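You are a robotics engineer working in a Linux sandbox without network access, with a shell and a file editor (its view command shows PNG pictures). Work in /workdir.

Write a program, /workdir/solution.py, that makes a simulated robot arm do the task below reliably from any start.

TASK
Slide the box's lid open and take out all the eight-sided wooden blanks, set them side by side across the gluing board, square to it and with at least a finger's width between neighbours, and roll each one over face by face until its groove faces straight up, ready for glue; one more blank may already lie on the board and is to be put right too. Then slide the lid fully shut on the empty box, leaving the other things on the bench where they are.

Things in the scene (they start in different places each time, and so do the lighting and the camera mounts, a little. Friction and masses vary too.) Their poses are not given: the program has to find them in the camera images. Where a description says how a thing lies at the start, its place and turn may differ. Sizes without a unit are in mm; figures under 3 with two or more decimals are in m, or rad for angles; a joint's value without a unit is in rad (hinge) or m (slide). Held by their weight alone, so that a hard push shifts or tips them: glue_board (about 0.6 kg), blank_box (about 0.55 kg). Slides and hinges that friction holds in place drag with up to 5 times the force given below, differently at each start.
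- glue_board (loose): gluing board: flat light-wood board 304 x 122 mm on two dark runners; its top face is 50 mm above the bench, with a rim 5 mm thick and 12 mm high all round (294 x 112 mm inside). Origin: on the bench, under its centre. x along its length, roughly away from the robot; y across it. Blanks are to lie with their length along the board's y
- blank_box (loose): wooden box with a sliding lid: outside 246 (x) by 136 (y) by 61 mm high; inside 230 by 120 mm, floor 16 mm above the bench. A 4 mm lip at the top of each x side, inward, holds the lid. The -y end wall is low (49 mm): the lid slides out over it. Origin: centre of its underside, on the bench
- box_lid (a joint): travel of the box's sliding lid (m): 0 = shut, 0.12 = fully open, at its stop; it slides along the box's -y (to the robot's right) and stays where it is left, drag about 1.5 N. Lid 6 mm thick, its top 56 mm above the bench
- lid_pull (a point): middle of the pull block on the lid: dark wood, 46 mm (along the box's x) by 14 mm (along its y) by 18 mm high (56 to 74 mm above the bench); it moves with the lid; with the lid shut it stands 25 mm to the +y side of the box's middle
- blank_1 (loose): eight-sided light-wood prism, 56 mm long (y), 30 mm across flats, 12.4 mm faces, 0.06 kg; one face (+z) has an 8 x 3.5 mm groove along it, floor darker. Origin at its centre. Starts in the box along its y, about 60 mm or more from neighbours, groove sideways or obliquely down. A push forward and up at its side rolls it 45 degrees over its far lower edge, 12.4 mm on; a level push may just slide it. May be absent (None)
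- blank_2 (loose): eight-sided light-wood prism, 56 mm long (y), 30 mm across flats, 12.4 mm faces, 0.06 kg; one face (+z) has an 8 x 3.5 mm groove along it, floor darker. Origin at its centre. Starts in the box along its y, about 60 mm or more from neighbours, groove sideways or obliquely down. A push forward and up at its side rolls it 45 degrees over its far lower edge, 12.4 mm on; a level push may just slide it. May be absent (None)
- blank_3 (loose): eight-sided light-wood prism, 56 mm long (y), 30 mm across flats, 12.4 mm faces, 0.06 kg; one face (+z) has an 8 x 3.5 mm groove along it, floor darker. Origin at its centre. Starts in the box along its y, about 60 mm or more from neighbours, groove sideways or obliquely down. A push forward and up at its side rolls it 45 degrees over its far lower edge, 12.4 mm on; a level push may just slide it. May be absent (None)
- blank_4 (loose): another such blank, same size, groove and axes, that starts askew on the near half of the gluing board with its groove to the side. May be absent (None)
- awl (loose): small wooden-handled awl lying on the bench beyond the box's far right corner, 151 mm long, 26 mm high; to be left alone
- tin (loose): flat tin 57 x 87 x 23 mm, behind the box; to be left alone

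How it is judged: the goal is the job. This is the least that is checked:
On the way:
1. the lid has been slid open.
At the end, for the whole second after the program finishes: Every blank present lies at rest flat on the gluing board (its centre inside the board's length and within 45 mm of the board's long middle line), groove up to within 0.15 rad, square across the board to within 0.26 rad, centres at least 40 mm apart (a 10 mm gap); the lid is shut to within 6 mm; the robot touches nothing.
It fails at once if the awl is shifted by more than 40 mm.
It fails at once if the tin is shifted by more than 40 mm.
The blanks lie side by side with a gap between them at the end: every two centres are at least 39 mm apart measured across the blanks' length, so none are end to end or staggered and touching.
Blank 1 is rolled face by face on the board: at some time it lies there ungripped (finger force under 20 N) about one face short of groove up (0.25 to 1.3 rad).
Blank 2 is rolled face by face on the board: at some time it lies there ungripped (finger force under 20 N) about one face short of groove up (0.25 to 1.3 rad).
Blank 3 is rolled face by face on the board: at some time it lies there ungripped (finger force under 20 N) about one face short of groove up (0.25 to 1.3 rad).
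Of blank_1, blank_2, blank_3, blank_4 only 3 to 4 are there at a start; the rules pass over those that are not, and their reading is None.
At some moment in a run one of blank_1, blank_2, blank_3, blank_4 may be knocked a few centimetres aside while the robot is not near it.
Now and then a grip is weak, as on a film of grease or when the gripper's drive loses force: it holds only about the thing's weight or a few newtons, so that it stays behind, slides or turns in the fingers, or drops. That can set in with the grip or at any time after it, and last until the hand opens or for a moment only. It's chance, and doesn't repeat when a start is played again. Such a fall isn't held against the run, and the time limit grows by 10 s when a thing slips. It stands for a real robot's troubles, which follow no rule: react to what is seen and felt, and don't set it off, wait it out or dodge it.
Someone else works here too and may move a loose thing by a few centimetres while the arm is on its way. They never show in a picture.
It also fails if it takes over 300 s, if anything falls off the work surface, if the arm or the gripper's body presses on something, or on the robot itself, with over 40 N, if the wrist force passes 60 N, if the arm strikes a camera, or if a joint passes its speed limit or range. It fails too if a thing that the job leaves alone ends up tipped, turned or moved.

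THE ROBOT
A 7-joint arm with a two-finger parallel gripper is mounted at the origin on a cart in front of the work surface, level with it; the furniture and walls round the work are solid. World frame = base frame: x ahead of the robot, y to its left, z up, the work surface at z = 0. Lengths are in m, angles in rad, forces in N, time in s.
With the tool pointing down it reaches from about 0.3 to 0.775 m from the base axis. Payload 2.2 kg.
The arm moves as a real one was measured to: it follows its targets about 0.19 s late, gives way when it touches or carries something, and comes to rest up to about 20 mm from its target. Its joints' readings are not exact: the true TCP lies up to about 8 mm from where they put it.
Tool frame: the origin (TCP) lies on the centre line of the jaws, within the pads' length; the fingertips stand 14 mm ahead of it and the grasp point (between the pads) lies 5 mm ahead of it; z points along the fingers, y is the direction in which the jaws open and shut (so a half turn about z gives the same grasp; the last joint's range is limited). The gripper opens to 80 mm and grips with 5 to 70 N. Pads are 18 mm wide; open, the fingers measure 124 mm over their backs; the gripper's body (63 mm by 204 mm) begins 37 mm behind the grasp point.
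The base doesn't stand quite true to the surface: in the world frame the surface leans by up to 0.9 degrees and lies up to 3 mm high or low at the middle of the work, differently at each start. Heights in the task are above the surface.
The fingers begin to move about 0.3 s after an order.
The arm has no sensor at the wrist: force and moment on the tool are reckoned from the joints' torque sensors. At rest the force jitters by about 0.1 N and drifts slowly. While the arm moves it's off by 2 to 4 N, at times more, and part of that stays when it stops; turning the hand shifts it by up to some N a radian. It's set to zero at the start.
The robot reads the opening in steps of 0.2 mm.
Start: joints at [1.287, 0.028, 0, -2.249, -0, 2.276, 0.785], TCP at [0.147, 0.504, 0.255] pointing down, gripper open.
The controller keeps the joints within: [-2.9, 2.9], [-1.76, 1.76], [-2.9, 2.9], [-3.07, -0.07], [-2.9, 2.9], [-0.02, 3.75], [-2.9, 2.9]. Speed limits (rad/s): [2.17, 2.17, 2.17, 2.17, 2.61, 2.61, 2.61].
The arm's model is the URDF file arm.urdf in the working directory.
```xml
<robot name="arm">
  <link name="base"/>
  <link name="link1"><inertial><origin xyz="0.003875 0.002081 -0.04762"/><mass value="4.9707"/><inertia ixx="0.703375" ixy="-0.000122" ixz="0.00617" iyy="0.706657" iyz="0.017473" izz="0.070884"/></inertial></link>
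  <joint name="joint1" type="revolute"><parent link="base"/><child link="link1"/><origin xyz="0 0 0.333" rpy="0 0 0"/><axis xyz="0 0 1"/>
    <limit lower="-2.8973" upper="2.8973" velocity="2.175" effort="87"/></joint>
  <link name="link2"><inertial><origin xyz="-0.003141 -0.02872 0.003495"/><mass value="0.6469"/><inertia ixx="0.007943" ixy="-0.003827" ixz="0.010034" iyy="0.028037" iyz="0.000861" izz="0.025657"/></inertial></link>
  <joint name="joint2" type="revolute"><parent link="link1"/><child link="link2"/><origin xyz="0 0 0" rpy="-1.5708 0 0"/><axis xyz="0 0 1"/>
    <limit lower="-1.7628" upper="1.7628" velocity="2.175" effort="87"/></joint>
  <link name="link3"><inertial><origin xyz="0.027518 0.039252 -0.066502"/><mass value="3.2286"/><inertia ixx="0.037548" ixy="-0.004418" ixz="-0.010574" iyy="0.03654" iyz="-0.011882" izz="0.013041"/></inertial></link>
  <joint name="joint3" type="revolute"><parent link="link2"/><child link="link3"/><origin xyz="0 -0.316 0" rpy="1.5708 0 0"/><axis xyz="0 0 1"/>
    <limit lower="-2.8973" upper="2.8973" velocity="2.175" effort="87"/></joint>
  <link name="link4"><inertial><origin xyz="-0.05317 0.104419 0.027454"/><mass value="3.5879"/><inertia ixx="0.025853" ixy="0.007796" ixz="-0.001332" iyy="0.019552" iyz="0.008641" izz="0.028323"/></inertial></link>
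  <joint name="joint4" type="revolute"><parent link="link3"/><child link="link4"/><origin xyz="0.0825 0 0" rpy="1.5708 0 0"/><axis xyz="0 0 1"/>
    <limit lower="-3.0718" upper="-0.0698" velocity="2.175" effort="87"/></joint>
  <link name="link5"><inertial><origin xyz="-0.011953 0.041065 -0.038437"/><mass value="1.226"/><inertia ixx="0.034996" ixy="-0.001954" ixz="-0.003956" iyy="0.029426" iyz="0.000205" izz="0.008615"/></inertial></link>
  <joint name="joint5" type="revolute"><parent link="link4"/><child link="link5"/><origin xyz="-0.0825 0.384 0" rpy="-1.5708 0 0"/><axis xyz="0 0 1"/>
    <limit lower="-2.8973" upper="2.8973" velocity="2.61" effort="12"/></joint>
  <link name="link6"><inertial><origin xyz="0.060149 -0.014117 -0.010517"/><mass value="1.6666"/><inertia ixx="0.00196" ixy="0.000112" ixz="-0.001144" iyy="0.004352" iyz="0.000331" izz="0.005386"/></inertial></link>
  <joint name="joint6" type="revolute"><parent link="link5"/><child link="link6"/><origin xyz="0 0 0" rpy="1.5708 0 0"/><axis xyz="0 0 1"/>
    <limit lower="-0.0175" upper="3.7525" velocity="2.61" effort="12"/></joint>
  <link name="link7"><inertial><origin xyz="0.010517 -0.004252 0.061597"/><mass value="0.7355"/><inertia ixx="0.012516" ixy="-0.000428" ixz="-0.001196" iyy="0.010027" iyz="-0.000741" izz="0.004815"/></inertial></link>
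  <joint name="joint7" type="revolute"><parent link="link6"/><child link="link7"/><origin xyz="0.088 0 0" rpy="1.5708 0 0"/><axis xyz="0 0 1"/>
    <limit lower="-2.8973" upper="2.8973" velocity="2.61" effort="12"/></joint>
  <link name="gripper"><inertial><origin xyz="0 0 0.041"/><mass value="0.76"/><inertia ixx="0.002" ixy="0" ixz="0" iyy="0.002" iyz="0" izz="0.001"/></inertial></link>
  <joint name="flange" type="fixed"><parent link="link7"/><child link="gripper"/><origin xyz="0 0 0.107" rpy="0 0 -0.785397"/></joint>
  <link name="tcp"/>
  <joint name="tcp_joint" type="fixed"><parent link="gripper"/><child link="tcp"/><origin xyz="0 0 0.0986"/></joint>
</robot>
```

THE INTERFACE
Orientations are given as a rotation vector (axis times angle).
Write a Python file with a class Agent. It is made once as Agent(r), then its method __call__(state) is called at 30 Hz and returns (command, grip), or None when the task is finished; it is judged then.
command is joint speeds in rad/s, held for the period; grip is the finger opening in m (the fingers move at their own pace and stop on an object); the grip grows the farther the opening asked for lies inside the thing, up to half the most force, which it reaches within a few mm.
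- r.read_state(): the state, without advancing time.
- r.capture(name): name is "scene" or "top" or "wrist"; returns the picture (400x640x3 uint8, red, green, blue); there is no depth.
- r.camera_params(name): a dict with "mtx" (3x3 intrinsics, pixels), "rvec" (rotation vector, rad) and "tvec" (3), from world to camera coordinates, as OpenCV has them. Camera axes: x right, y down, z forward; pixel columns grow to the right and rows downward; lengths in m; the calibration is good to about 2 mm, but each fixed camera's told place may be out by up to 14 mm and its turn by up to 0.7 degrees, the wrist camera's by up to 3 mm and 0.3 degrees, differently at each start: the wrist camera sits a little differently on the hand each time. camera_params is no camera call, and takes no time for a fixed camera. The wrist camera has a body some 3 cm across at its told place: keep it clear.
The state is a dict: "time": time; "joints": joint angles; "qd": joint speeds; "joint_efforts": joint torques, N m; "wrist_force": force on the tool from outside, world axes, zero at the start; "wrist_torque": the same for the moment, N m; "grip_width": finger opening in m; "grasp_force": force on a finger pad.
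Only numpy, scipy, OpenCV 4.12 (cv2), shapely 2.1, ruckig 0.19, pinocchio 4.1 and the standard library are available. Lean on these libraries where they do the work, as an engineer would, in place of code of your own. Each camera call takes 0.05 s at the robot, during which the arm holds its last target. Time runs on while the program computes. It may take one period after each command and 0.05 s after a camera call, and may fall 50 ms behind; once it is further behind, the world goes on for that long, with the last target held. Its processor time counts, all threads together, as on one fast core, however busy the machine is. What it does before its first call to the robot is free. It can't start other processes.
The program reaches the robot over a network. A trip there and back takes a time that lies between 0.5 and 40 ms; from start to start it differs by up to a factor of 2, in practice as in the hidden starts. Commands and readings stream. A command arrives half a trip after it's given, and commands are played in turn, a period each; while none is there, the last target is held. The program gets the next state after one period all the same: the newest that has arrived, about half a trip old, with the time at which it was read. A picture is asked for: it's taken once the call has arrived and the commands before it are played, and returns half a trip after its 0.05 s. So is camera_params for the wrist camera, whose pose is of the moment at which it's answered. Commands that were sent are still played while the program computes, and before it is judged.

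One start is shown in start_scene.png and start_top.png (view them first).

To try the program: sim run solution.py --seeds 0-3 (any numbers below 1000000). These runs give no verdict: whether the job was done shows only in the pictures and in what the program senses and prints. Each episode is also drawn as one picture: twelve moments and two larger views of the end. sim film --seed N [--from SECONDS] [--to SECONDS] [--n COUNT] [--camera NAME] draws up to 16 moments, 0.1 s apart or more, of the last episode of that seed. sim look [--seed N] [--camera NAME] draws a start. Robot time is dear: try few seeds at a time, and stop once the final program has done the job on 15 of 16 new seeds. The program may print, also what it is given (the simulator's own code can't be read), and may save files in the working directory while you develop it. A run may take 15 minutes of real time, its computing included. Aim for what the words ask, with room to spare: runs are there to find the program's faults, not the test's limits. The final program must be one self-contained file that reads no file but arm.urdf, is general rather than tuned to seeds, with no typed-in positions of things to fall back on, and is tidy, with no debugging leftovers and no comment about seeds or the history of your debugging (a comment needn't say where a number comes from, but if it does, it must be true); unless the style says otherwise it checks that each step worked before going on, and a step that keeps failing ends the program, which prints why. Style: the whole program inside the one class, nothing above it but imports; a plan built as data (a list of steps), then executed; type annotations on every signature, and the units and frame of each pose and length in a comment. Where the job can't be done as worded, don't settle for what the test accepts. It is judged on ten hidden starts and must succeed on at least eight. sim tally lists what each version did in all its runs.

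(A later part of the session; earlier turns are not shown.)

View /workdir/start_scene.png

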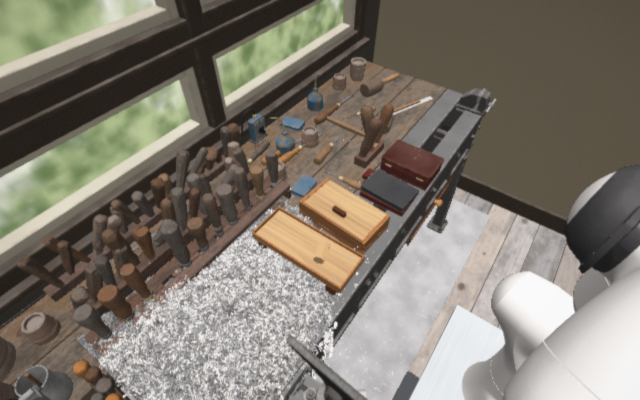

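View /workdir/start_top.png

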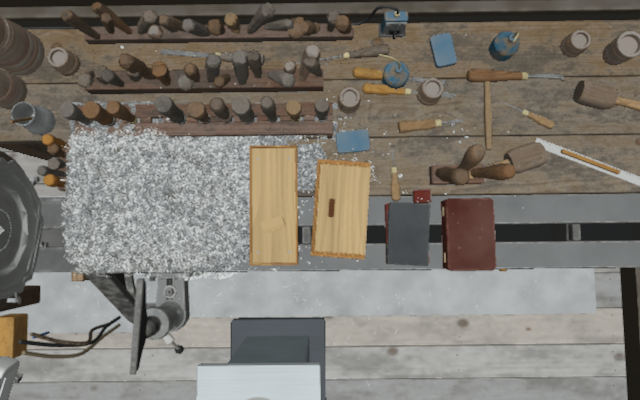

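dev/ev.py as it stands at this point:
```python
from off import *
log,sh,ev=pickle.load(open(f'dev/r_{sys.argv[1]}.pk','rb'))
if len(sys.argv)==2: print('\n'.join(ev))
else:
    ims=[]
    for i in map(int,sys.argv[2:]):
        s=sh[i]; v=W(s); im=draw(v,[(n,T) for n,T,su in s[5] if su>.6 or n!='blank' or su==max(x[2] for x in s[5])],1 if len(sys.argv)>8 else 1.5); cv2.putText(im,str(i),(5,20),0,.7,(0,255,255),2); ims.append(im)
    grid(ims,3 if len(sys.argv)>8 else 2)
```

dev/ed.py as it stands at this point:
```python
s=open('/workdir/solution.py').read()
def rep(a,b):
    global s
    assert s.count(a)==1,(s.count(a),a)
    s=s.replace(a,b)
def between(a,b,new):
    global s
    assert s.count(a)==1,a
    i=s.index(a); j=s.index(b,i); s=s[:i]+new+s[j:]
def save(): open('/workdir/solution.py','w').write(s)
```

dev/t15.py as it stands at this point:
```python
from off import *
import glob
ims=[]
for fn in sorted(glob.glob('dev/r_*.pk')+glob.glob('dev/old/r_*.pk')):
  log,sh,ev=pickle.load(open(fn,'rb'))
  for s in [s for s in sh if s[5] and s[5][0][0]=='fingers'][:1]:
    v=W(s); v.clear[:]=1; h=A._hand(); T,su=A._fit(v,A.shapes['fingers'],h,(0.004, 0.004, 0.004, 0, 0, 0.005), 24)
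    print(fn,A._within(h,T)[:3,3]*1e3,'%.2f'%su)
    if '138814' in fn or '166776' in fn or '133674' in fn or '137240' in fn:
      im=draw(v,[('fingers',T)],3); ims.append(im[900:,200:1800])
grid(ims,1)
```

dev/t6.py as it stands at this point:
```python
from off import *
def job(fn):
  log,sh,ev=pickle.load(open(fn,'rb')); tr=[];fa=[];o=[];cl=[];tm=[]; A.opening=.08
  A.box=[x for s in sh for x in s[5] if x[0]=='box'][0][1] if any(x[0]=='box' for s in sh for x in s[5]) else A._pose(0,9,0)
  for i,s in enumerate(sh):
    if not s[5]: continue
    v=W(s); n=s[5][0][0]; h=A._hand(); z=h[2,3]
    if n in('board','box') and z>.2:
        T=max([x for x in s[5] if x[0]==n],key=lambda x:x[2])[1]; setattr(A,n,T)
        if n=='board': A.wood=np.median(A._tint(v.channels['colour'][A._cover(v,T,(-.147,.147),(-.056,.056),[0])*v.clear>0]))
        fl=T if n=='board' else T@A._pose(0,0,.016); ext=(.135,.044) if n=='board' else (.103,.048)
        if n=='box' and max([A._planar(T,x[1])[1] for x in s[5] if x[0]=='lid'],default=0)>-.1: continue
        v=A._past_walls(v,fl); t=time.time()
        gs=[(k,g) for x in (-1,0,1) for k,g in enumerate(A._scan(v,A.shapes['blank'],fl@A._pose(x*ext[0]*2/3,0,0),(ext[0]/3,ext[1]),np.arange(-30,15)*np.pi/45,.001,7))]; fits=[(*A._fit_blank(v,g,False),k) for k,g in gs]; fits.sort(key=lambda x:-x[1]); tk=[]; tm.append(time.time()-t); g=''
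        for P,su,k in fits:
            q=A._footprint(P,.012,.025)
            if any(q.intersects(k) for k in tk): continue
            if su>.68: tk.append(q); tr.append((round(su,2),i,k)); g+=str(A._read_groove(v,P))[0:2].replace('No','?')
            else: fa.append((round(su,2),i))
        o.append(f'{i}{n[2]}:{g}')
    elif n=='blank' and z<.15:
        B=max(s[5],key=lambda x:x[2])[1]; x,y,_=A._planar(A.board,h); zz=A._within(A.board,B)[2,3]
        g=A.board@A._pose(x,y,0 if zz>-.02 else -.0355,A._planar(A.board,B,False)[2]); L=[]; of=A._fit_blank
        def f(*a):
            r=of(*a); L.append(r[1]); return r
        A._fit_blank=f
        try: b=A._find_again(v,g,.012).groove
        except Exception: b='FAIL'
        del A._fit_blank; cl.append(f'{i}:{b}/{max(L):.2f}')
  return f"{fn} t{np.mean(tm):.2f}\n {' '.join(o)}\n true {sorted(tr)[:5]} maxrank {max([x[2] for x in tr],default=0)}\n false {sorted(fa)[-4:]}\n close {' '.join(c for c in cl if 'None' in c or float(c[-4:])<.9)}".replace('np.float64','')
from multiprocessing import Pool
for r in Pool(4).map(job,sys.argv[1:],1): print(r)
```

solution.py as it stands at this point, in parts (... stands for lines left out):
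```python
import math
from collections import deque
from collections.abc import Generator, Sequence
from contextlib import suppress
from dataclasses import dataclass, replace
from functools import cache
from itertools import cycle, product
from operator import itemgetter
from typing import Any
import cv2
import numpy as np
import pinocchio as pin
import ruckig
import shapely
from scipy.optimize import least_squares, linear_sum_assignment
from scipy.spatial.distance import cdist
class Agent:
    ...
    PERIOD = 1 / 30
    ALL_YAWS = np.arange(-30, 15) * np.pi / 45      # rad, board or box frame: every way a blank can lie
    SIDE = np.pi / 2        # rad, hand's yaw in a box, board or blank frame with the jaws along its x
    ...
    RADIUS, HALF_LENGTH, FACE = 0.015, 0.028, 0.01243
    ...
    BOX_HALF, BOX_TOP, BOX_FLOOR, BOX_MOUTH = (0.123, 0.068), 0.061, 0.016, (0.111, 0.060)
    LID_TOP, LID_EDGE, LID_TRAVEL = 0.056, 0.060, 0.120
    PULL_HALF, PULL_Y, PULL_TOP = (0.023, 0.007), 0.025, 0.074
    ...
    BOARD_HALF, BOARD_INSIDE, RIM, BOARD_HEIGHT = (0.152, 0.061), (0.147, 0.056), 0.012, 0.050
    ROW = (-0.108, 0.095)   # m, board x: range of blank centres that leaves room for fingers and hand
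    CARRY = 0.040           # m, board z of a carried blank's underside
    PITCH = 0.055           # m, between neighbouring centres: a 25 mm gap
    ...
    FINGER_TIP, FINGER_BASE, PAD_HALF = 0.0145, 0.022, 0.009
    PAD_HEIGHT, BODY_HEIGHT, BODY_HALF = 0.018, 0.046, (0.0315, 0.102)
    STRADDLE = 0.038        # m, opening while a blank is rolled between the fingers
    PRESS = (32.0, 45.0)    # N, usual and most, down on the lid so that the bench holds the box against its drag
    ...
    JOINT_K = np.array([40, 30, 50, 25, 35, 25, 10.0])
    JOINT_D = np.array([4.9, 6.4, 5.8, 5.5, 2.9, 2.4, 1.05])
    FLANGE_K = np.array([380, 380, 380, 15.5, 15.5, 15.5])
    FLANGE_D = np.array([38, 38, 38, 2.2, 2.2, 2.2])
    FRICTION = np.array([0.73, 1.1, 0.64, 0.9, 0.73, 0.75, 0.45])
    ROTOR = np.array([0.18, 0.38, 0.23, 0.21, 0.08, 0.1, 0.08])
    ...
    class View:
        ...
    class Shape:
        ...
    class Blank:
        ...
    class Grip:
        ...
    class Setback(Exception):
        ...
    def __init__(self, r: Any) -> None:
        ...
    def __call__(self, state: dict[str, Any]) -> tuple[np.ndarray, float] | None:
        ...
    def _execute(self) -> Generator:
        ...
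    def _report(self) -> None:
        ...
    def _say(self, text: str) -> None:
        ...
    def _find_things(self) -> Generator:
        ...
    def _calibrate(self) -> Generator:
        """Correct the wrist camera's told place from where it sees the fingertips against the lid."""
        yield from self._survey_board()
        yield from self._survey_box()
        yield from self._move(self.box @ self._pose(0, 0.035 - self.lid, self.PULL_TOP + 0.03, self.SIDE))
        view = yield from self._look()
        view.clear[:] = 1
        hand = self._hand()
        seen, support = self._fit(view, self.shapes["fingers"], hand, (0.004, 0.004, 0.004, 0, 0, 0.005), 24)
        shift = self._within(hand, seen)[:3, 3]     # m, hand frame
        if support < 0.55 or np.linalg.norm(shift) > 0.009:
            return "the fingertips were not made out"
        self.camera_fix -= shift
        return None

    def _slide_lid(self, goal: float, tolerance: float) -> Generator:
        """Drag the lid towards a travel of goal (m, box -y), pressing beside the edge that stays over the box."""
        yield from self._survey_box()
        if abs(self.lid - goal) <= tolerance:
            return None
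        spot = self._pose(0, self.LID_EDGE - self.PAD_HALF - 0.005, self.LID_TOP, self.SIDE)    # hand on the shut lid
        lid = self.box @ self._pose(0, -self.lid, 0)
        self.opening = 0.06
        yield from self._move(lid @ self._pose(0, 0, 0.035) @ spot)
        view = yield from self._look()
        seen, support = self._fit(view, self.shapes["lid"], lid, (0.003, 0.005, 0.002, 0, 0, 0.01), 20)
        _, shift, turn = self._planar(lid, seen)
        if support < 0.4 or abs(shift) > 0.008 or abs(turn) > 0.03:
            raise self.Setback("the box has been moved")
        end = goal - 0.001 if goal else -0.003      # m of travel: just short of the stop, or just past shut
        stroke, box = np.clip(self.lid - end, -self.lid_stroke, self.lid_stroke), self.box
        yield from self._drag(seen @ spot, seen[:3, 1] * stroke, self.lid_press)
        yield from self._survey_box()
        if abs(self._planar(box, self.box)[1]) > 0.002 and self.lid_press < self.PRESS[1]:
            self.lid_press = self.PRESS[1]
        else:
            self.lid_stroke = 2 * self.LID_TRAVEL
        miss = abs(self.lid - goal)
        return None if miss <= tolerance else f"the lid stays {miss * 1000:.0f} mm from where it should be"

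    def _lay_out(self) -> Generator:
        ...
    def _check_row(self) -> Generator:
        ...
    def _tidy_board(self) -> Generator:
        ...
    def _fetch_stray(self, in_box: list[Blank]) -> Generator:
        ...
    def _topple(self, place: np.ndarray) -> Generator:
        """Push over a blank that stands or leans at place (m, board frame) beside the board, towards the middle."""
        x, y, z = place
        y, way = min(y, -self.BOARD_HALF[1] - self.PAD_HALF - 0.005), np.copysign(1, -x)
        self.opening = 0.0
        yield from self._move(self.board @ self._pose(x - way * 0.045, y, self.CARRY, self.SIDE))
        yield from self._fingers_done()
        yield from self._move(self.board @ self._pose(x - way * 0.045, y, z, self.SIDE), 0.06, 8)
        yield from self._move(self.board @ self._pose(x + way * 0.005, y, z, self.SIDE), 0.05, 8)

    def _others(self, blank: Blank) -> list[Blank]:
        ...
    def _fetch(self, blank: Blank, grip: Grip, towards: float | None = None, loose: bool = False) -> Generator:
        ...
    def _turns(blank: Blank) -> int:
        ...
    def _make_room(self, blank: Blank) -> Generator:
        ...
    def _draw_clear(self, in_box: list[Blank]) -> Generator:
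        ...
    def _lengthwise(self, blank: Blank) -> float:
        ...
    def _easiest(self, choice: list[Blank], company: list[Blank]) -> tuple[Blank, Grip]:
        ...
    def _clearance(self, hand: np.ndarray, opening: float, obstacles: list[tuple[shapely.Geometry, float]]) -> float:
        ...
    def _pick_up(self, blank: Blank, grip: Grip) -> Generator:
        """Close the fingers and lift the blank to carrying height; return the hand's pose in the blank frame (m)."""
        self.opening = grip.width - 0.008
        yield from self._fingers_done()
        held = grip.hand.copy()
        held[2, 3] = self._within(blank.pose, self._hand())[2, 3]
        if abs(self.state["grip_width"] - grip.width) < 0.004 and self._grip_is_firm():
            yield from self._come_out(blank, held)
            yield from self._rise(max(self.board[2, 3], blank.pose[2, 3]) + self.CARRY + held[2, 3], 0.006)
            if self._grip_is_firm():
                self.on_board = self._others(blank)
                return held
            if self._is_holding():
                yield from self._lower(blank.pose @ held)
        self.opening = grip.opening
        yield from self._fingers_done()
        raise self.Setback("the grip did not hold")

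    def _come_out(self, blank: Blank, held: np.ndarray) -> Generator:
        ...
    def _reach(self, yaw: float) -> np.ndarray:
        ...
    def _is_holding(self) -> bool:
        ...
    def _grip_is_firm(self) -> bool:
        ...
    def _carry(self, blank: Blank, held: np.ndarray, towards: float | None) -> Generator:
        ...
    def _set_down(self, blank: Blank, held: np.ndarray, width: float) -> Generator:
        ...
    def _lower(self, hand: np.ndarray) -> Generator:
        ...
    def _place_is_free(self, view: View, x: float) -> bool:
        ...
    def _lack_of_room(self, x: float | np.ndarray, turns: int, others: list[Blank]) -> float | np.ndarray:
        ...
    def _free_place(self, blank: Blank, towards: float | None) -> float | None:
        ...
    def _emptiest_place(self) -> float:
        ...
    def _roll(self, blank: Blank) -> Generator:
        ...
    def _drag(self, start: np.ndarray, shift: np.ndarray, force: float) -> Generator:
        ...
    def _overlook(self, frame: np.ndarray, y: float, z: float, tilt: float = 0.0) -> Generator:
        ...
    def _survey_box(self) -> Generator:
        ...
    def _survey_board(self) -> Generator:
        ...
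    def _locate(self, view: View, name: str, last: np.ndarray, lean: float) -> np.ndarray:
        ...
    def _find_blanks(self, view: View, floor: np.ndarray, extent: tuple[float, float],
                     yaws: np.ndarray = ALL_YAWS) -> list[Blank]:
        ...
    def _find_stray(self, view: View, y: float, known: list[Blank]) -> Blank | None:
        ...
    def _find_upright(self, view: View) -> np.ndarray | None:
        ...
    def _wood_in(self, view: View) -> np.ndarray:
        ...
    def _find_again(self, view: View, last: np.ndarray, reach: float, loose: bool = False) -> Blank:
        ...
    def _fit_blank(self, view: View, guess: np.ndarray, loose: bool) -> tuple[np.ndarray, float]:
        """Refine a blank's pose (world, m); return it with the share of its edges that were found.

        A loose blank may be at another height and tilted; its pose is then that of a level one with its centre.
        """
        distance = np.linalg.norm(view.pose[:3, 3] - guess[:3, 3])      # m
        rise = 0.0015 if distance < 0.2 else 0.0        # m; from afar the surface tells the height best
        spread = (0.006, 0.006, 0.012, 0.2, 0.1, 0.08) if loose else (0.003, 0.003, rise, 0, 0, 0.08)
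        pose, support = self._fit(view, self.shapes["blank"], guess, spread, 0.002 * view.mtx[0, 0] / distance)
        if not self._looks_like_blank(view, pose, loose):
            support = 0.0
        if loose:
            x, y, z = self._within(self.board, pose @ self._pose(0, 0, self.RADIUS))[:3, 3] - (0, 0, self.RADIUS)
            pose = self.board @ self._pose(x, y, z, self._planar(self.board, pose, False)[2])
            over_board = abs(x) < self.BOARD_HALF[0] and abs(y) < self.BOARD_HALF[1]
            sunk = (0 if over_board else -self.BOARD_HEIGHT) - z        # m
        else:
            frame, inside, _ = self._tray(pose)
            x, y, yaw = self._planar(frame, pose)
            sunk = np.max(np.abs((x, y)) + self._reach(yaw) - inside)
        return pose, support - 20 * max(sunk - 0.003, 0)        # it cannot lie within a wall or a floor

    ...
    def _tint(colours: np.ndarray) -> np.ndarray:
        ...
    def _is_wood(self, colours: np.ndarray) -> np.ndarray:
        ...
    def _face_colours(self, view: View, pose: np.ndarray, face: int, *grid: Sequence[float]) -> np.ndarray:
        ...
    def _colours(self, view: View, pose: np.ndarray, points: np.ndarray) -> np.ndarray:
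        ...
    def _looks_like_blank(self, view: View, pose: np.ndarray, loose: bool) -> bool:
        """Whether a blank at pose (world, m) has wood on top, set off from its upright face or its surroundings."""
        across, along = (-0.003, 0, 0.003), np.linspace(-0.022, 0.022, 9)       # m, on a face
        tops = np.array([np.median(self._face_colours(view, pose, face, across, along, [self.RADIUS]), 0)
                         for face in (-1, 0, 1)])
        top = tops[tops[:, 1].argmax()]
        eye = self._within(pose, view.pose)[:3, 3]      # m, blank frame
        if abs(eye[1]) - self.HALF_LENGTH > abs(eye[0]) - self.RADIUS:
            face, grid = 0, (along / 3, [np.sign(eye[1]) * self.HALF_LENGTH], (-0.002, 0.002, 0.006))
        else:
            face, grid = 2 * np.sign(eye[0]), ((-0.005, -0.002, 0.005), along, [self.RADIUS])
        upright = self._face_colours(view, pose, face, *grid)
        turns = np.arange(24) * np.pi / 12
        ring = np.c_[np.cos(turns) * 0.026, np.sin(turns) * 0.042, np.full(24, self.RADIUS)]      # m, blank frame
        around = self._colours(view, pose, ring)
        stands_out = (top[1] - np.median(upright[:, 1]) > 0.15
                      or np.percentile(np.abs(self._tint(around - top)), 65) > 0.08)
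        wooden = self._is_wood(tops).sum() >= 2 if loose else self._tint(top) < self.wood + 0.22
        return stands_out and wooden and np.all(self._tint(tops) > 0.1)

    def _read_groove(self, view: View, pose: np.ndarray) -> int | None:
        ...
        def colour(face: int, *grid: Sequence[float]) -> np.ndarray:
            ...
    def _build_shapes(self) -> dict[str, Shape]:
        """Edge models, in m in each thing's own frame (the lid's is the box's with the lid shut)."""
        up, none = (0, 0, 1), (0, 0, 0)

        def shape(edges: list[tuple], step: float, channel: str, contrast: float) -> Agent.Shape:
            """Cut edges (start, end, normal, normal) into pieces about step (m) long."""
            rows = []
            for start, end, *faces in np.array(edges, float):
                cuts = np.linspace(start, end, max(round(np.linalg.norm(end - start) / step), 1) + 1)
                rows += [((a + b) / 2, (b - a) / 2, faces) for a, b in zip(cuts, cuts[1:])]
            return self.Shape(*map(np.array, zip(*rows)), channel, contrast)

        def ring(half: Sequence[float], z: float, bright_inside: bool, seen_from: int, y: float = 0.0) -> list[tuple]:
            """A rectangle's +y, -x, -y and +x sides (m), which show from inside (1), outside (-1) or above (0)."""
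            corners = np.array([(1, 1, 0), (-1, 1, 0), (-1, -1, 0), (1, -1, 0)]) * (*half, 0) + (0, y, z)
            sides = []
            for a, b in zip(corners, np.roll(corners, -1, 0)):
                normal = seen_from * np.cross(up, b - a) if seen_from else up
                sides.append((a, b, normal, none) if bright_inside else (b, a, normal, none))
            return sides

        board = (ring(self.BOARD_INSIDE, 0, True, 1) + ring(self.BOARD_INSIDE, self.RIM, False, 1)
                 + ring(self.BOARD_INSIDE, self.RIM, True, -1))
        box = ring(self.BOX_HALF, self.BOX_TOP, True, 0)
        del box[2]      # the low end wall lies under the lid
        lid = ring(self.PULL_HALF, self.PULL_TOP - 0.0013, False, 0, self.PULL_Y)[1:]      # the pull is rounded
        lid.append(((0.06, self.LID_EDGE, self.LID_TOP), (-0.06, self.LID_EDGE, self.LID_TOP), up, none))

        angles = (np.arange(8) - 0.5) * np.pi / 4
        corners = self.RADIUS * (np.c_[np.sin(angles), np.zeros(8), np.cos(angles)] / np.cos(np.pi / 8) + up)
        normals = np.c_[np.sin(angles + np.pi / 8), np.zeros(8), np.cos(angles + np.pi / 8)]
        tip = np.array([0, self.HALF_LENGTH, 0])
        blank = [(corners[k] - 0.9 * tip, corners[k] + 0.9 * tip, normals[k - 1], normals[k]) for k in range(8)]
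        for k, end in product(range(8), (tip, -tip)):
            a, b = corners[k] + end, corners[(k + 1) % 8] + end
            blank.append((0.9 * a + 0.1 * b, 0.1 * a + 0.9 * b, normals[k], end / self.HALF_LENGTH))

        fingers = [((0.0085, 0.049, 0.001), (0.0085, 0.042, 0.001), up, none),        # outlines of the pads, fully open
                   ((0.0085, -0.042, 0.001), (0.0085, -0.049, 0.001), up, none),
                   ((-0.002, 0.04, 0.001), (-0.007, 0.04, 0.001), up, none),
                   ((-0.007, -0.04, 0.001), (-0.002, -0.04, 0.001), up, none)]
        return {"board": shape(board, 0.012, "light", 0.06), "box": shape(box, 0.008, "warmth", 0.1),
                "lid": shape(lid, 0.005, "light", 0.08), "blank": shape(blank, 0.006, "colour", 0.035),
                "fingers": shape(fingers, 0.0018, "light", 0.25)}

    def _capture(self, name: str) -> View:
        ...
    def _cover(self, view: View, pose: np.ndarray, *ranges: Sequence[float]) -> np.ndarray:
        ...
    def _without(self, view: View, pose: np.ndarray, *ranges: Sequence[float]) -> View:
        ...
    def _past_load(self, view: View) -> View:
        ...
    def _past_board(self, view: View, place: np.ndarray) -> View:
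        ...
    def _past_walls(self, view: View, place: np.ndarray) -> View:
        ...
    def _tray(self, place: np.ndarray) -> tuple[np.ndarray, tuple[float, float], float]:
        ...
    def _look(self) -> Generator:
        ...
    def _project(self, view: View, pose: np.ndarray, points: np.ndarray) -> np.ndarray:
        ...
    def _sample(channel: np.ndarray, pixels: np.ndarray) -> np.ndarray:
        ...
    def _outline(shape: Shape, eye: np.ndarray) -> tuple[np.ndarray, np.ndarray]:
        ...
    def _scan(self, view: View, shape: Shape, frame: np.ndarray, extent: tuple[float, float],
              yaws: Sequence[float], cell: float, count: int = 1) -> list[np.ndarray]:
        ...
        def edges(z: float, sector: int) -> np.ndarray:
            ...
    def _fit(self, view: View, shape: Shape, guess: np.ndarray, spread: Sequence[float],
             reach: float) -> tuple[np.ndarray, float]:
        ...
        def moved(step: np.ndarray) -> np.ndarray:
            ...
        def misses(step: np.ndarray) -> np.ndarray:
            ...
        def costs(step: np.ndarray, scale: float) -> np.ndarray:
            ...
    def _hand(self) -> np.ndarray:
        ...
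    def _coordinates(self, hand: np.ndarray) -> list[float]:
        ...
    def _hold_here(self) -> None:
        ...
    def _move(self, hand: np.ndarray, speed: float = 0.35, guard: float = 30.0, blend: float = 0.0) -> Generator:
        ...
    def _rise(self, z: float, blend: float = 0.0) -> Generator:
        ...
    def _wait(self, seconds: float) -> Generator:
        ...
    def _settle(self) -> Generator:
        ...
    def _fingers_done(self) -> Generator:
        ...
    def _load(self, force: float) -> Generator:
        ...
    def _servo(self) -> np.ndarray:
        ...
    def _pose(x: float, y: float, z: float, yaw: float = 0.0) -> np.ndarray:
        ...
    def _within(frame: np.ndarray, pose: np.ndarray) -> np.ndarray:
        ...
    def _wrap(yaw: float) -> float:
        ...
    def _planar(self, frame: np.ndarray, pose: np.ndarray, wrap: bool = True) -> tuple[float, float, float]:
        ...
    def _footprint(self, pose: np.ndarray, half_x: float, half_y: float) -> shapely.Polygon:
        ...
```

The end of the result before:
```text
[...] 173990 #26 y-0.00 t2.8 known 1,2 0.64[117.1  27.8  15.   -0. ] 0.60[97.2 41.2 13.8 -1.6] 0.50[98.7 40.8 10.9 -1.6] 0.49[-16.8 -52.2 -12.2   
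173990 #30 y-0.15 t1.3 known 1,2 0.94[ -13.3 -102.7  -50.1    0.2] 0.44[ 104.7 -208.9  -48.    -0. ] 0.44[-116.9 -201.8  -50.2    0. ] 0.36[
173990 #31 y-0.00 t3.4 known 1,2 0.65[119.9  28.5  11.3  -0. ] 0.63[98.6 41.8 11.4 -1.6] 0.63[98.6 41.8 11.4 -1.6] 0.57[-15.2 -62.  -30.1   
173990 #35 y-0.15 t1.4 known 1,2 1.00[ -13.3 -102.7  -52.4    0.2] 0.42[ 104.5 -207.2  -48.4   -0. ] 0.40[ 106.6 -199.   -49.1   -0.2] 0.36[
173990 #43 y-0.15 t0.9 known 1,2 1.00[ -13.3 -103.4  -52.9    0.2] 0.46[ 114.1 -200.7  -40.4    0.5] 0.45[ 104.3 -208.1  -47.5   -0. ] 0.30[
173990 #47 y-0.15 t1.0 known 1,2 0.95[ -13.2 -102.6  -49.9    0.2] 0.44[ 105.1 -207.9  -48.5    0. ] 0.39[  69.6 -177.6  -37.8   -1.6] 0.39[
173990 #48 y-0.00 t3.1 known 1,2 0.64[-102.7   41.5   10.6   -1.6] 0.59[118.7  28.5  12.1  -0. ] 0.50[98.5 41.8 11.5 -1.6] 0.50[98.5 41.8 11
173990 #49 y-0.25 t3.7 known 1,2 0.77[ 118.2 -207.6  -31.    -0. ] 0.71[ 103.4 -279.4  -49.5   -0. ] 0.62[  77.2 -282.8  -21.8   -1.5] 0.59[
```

```bash
cd /workdir && python dev/ev.py 166776 17 21 34 37 43 42;python dev/ev.py 166776 | grep "#17 \|#21 \|#34 \|#37 \|#43 \|load 7"
```

View /workdir/dev/m.png

```text
45.6 #17 box [ 0.5581 -0.2058 -0.0006 -0.0206 -0.0163 -0.0313] 1.00
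45.6 #17 lid [ 0.5545 -0.3217  0.0017 -0.0206 -0.0163 -0.0313] 1.00
45.6 #17   blank(board) [ 0.1212 -0.1569 -0.0386  0.061 ] groove None [1.] hand [-100.5092  -23.0655  214.0039]
45.6 #17   blank(board) [ 0.0214 -0.1908 -0.0385  0.0895] groove None [0.96] hand [  1.3376   4.5862 214.0039]
45.6 #17   blank(board) [-0.0371 -0.1888 -0.0385  0.0841] groove None [0.71] hand [ 59.4777  -2.274  214.0039]
57.0 #21   blank(board) [-0.0964 -0.0014 -0.0051 -0.0024] groove 1 [0.51] hand [ 1.0609  2.0935 27.3108]
87.1 #34   blank(board) [ 0.1256 -0.1562 -0.0372  0.0647] groove None [0.67] hand [-5.1222  0.1824 57.8806]
89.4 load 7.0 [105.7231  18.1914  59.0086] [-3.138  -2.4684 17.982 ]
99.5 #37   blank(board) [ 0.122  -0.1673 -0.0372  0.0652] groove 1 [0.81] hand [-1.3985 -0.3081 59.5053]
101.8 load 7.0 [98.0303  9.8893 45.7768] [-2.4986  0.3576 10.8163]
124.3 #43   blank(board) [-0.0393  0.0014 -0.0007 -0.0006] groove 1 [0.88] hand [ 2.527  -2.1478 43.1435]
```

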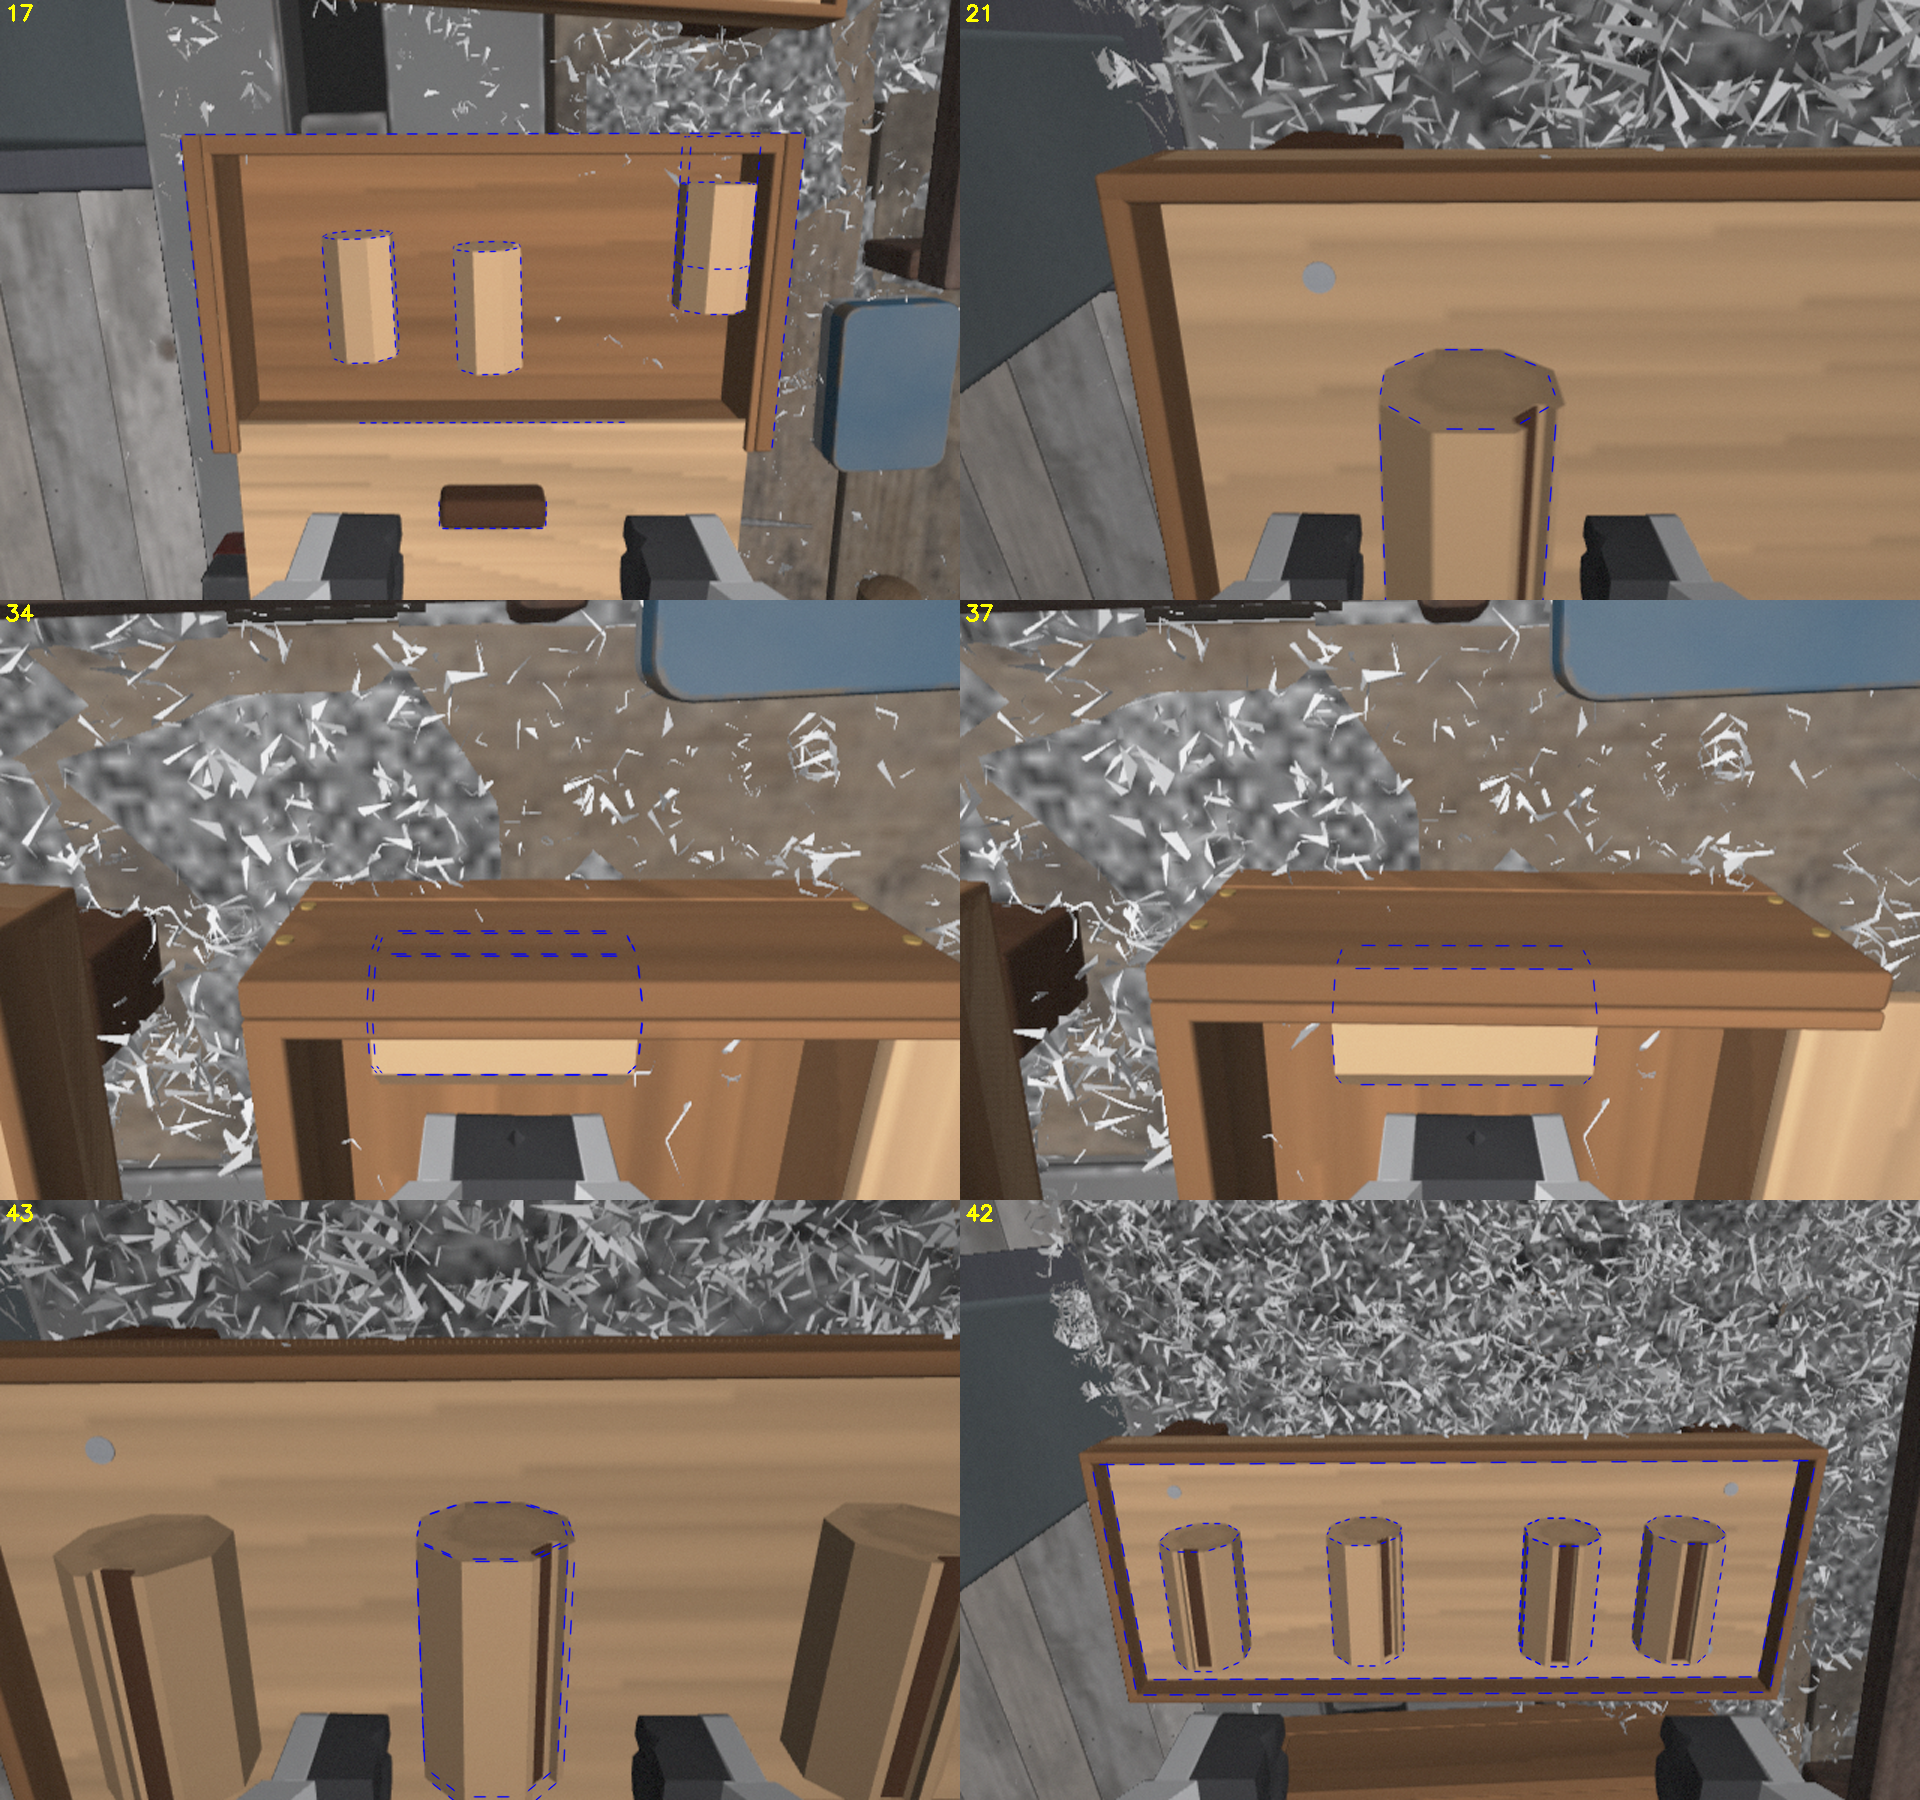

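```bash
cd /workdir && cat > dev/e22.py <<'E'
from ed import *
rep('''        wooden = self._is_wood(tops).sum() >= 2 if loose else self._tint(top) < self.wood + 0.22
        return stands_out and wooden and np.all(self._tint(tops) > 0.1)''','''        wooden = self._is_wood(tops) if loose else self._tint(tops) < self.wood + 0.18      # the box's wood is redder
        return stands_out and wooden.sum() >= 2 and np.all(self._tint(tops) > 0.1)''')
between('''        fingers = [((0.0085''','''        return {"board"''','''        fingers = [((0.0066, 0.049, 0.001), (0.0066, 0.042, 0.001), up, none),      # outlines of the pads, fully open
                   ((0.0066, -0.042, 0.001), (0.0066, -0.049, 0.001), up, none),
                   ((-0.004, 0.04, 0.001), (-0.009, 0.04, 0.001), up, none),
                   ((-0.009, -0.04, 0.001), (-0.004, -0.04, 0.001), up, none)]
''')
rep('''        view = yield from self._look()
        yield from self._drag(self._find_again(view, blank.pose, 0.008).pose @ spot, shift, 7.0)''','''        yield from self._fingers_done()
        yield from self._drag(blank.pose @ spot, shift, 7.0)''')
rep('rise = 0.0015 if distance','rise = 0.0007 if distance')
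save()
E
cd dev && python e22.py; cd ..; python dev/t15.py | awk '{print $NF}' | tr '\n' ' '
sed -i "s/else: fa.append((round(su,2),i))/else: fa.append((round(su,2),i,n[2]))/; s/false {sorted(fa)\[-4:\]}/false {sorted(f for f in fa if f[2]=='a')[-2:]} {sorted(f for f in fa if f[2]=='x')[-3:]}/; s/true {sorted(tr)\[:5\]}/true {sorted(tr)[:3]}/" dev/t6.py; python dev/t6.py dev/r_*.pk dev/old/r_*.pk dev/old/d_*.pk | cut -c1-260 | grep -v "^ 1a"
```

```text
0.88 0.88 0.88 0.88 0.88 0.88 0.88 0.88 0.76 0.76 0.88 0.88 0.88 0.88 0.88 0.88 dev/r_133674.pk t1.13
 true [((0.83), 1, 0), ((0.85), 38, 0), ((0.86), 27, 0)] maxrank 1
 false [((0.36), 27, 'a'), ((0.48), 38, 'a')] [((0.5), 28, 'x'), ((0.53), 28, 'x'), ((0.58), 28, 'x')]
 close 
dev/r_137240.pk t0.91
 true [((0.84), 17, 0), ((0.84), 39, 0), ((0.84), 44, 0)] maxrank 1
 false [((0.42), 35, 'a'), ((0.42), 49, 'a')] [(0.0, 36, 'x'), ((-0.0), 36, 'x'), ((0.34), 36, 'x')]
 close 34:None/1.00
dev/r_138618.pk t1.00
 true [((0.84), 11, 0), ((0.87), 25, 0), ((0.87), 40, 1)] maxrank 1
 false [((0.33), 17, 'a'), ((0.4), 17, 'a')] [((0.49), 18, 'x'), ((0.52), 18, 'x'), ((0.62), 10, 'x')]
 close 
dev/r_138814.pk t1.11
 true [((0.81), 30, 1), ((0.86), 24, 0), ((0.88), 1, 0)] maxrank 1
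 false [((0.49), 29, 'a'), ((0.5), 23, 'a')] [((0.36), 10, 'x'), ((0.36), 10, 'x'), ((0.38), 10, 'x')]
 close 34:FAIL/0.05
dev/r_147201.pk t1.06
 true [((0.81), 79, 1), ((0.83), 33, 0), ((0.83), 36, 0)] maxrank 5
 false [((0.23), 49, 'a'), ((0.27), 47, 'a')] [((0.42), 63, 'x'), ((0.45), 27, 'x'), ((0.52), 20, 'x')]
 close 14:-2/0.88 16:0/0.88 18:0/0.65 32:0/0.88 50:FAIL/0.00 54:0/0.88 58:0/0.88 67:-2/0.88 73:0/0.88
dev/r_148411.pk t0.95
 true [((0.83), 37, 0), ((0.83), 42, 1), ((0.84), 12, 0)] maxrank 1
 false [((0.47), 37, 'a'), ((0.5), 42, 'a')] [((0.22), 39, 'x'), ((0.23), 38, 'x'), ((0.25), 38, 'x')]
 close 17:0/0.88 20:None/1.00 23:-3/0.88 28:0/0.88 36:0/0.88
dev/r_160788.pk t1.03
 true [((0.87), 28, 0), ((0.87), 45, 0), ((0.88), 11, 0)] maxrank 1
 false [((0.43), 28, 'a'), ((0.43), 50, 'a')] [((0.47), 32, 'x'), ((0.48), 29, 'x'), ((0.51), 32, 'x')]
 close 19:None/0.78 42:FAIL/0.27
dev/r_166776.pk t0.76
 true [((0.71), 17, 0), ((0.72), 9, 0), ((0.72), 24, 0)] maxrank 1
 false [(0.0, 42, 'a'), (0.0, 42, 'a')] [((0.34), 49, 'x'), ((0.41), 49, 'x'), ((0.43), 48, 'x')]
 close 14:-1/0.88 21:1/0.82 25:None/0.93 29:-2/0.82 30:-1/0.88 31:0/0.88 34:None/0.52 37:FAIL/0.45 43:1/0.88
dev/r_173990.pk t0.89
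 true [((0.76), 35, 1), ((0.88), 31, 0), ((0.88), 37, 0)] maxrank 1
 false [((0.55), 17, 'a'), ((0.56), 49, 'a')] [((0.51), 69, 'x'), ((0.52), 44, 'x'), ((0.62), 38, 'x')]
 close 22:None/1.00 33:None/1.00 36:None/0.65 61:FAIL/0.00 79:FAIL/-0.41 86:FAIL/-0.01
dev/old/r_140470.pk t0.78
 true [((0.83), 6, 0), ((0.83), 37, 0), ((0.83), 54, 1)] maxrank 5
 false [((0.45), 49, 'a'), ((0.46), 36, 'a')] [((0.57), 6, 'x'), ((0.57), 14, 'x'), ((0.67), 14, 'x')]
 close 
dev/old/r_142628.pk t1.05
 true [((0.81), 6, 0), ((0.81), 14, 0), ((0.86), 8, 0)] maxrank 1
 false [(0.0, 25, 'a'), (0.0, 25, 'a')] [((0.54), 18, 'x'), ((0.54), 22, 'x'), ((0.59), 14, 'x')]
 close 
dev/old/r_145464.pk t0.99
 true [((0.84), 6, 0), ((0.84), 36, 0), ((0.87), 13, 0)] maxrank 0
 false [(0.0, 36, 'a'), (0.0, 36, 'a')] [((0.4), 14, 'x'), ((0.4), 24, 'x'), ((0.41), 6, 'x')]
 close 22:None/0.99
dev/old/r_147056.pk t0.84
 true [((0.83), 46, 1), ((0.83), 53, 1), ((0.87), 29, 0)] maxrank 1
 false [((0.44), 57, 'a'), ((0.47), 29, 'a')] [((0.38), 6, 'x'), ((0.38), 40, 'x'), ((0.39), 22, 'x')]
 close 31:None/0.91 42:FAIL/-0.48 45:FAIL/0.31 49:FAIL/-0.49 52:FAIL/0.00 56:FAIL/-0.39 60:FAIL/-0.23
dev/old/r_149217.pk t1.06
 true [((0.81), 6, 0), ((0.82), 33, 0), ((0.83), 8, 0)] maxrank 0
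 false [(0.0, 33, 'a'), (0.0, 33, 'a')] [(0.0, 23, 'x'), (0.0, 23, 'x'), ((0.22), 23, 'x')]
 close 
dev/old/r_161369.pk t0.81
 true [((0.83), 21, 0), ((0.83), 31, 0), ((0.83), 39, 0)] maxrank 1
 false [(0.0, 44, 'a'), ((0.31), 21, 'a')] [((0.46), 14, 'x'), ((0.47), 14, 'x'), ((0.51), 14, 'x')]
 close 
dev/old/r_190176.pk t0.94
 true [((0.81), 21, 0), ((0.81), 22, 0), ((0.81), 30, 0)] maxrank 5
 false [((0.49), 49, 'a'), ((0.5), 32, 'a')] [((0.5), 6, 'x'), ((0.59), 14, 'x'), ((0.64), 6, 'x')]
 close 28:0/0.88
dev/old/d_147201.pk t1.05
 true [((0.81), 17, 0), ((0.83), 30, 0), ((0.83), 41, 0)] maxrank 1
 false [((0.38), 77, 'a'), ((0.41), 77, 'a')] [((0.39), 34, 'x'), ((0.42), 24, 'x'), ((0.49), 21, 'x')]
 close 14:-2/0.88 16:0/0.88 18:0/0.71 29:0/0.88 40:FAIL/0.44 45:FAIL/0.35 53:FAIL/-0.14 66:FAIL/0.00 76:FAIL/0.00
dev/old/d_160788.pk t0.78
 true [((0.84), 18, 1), ((0.85), 10, 1), ((0.87), 28, 0)] maxrank 1
 false [((0.43), 65, 'a'), ((0.46), 57, 'a')] [((0.39), 18, 'x'), ((0.39), 29, 'x'), ((0.45), 29, 'x')]
 close 19:None/0.58 36:1/0.89
dev/old/d_173990.pk t0.81
 true [((0.87), 23, 0), ((0.88), 28, 0), ((0.88), 33, 0)] maxrank 1
 false [((0.54), 23, 'a'), ((0.56), 20, 'a')] [((0.32), 42, 'x'), ((0.34), 34, 'x'), ((0.35), 24, 'x')]
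 close 27:FAIL/0.00 32:FAIL/0.00 50:FAIL/0.29 59:FAIL/0.00
```

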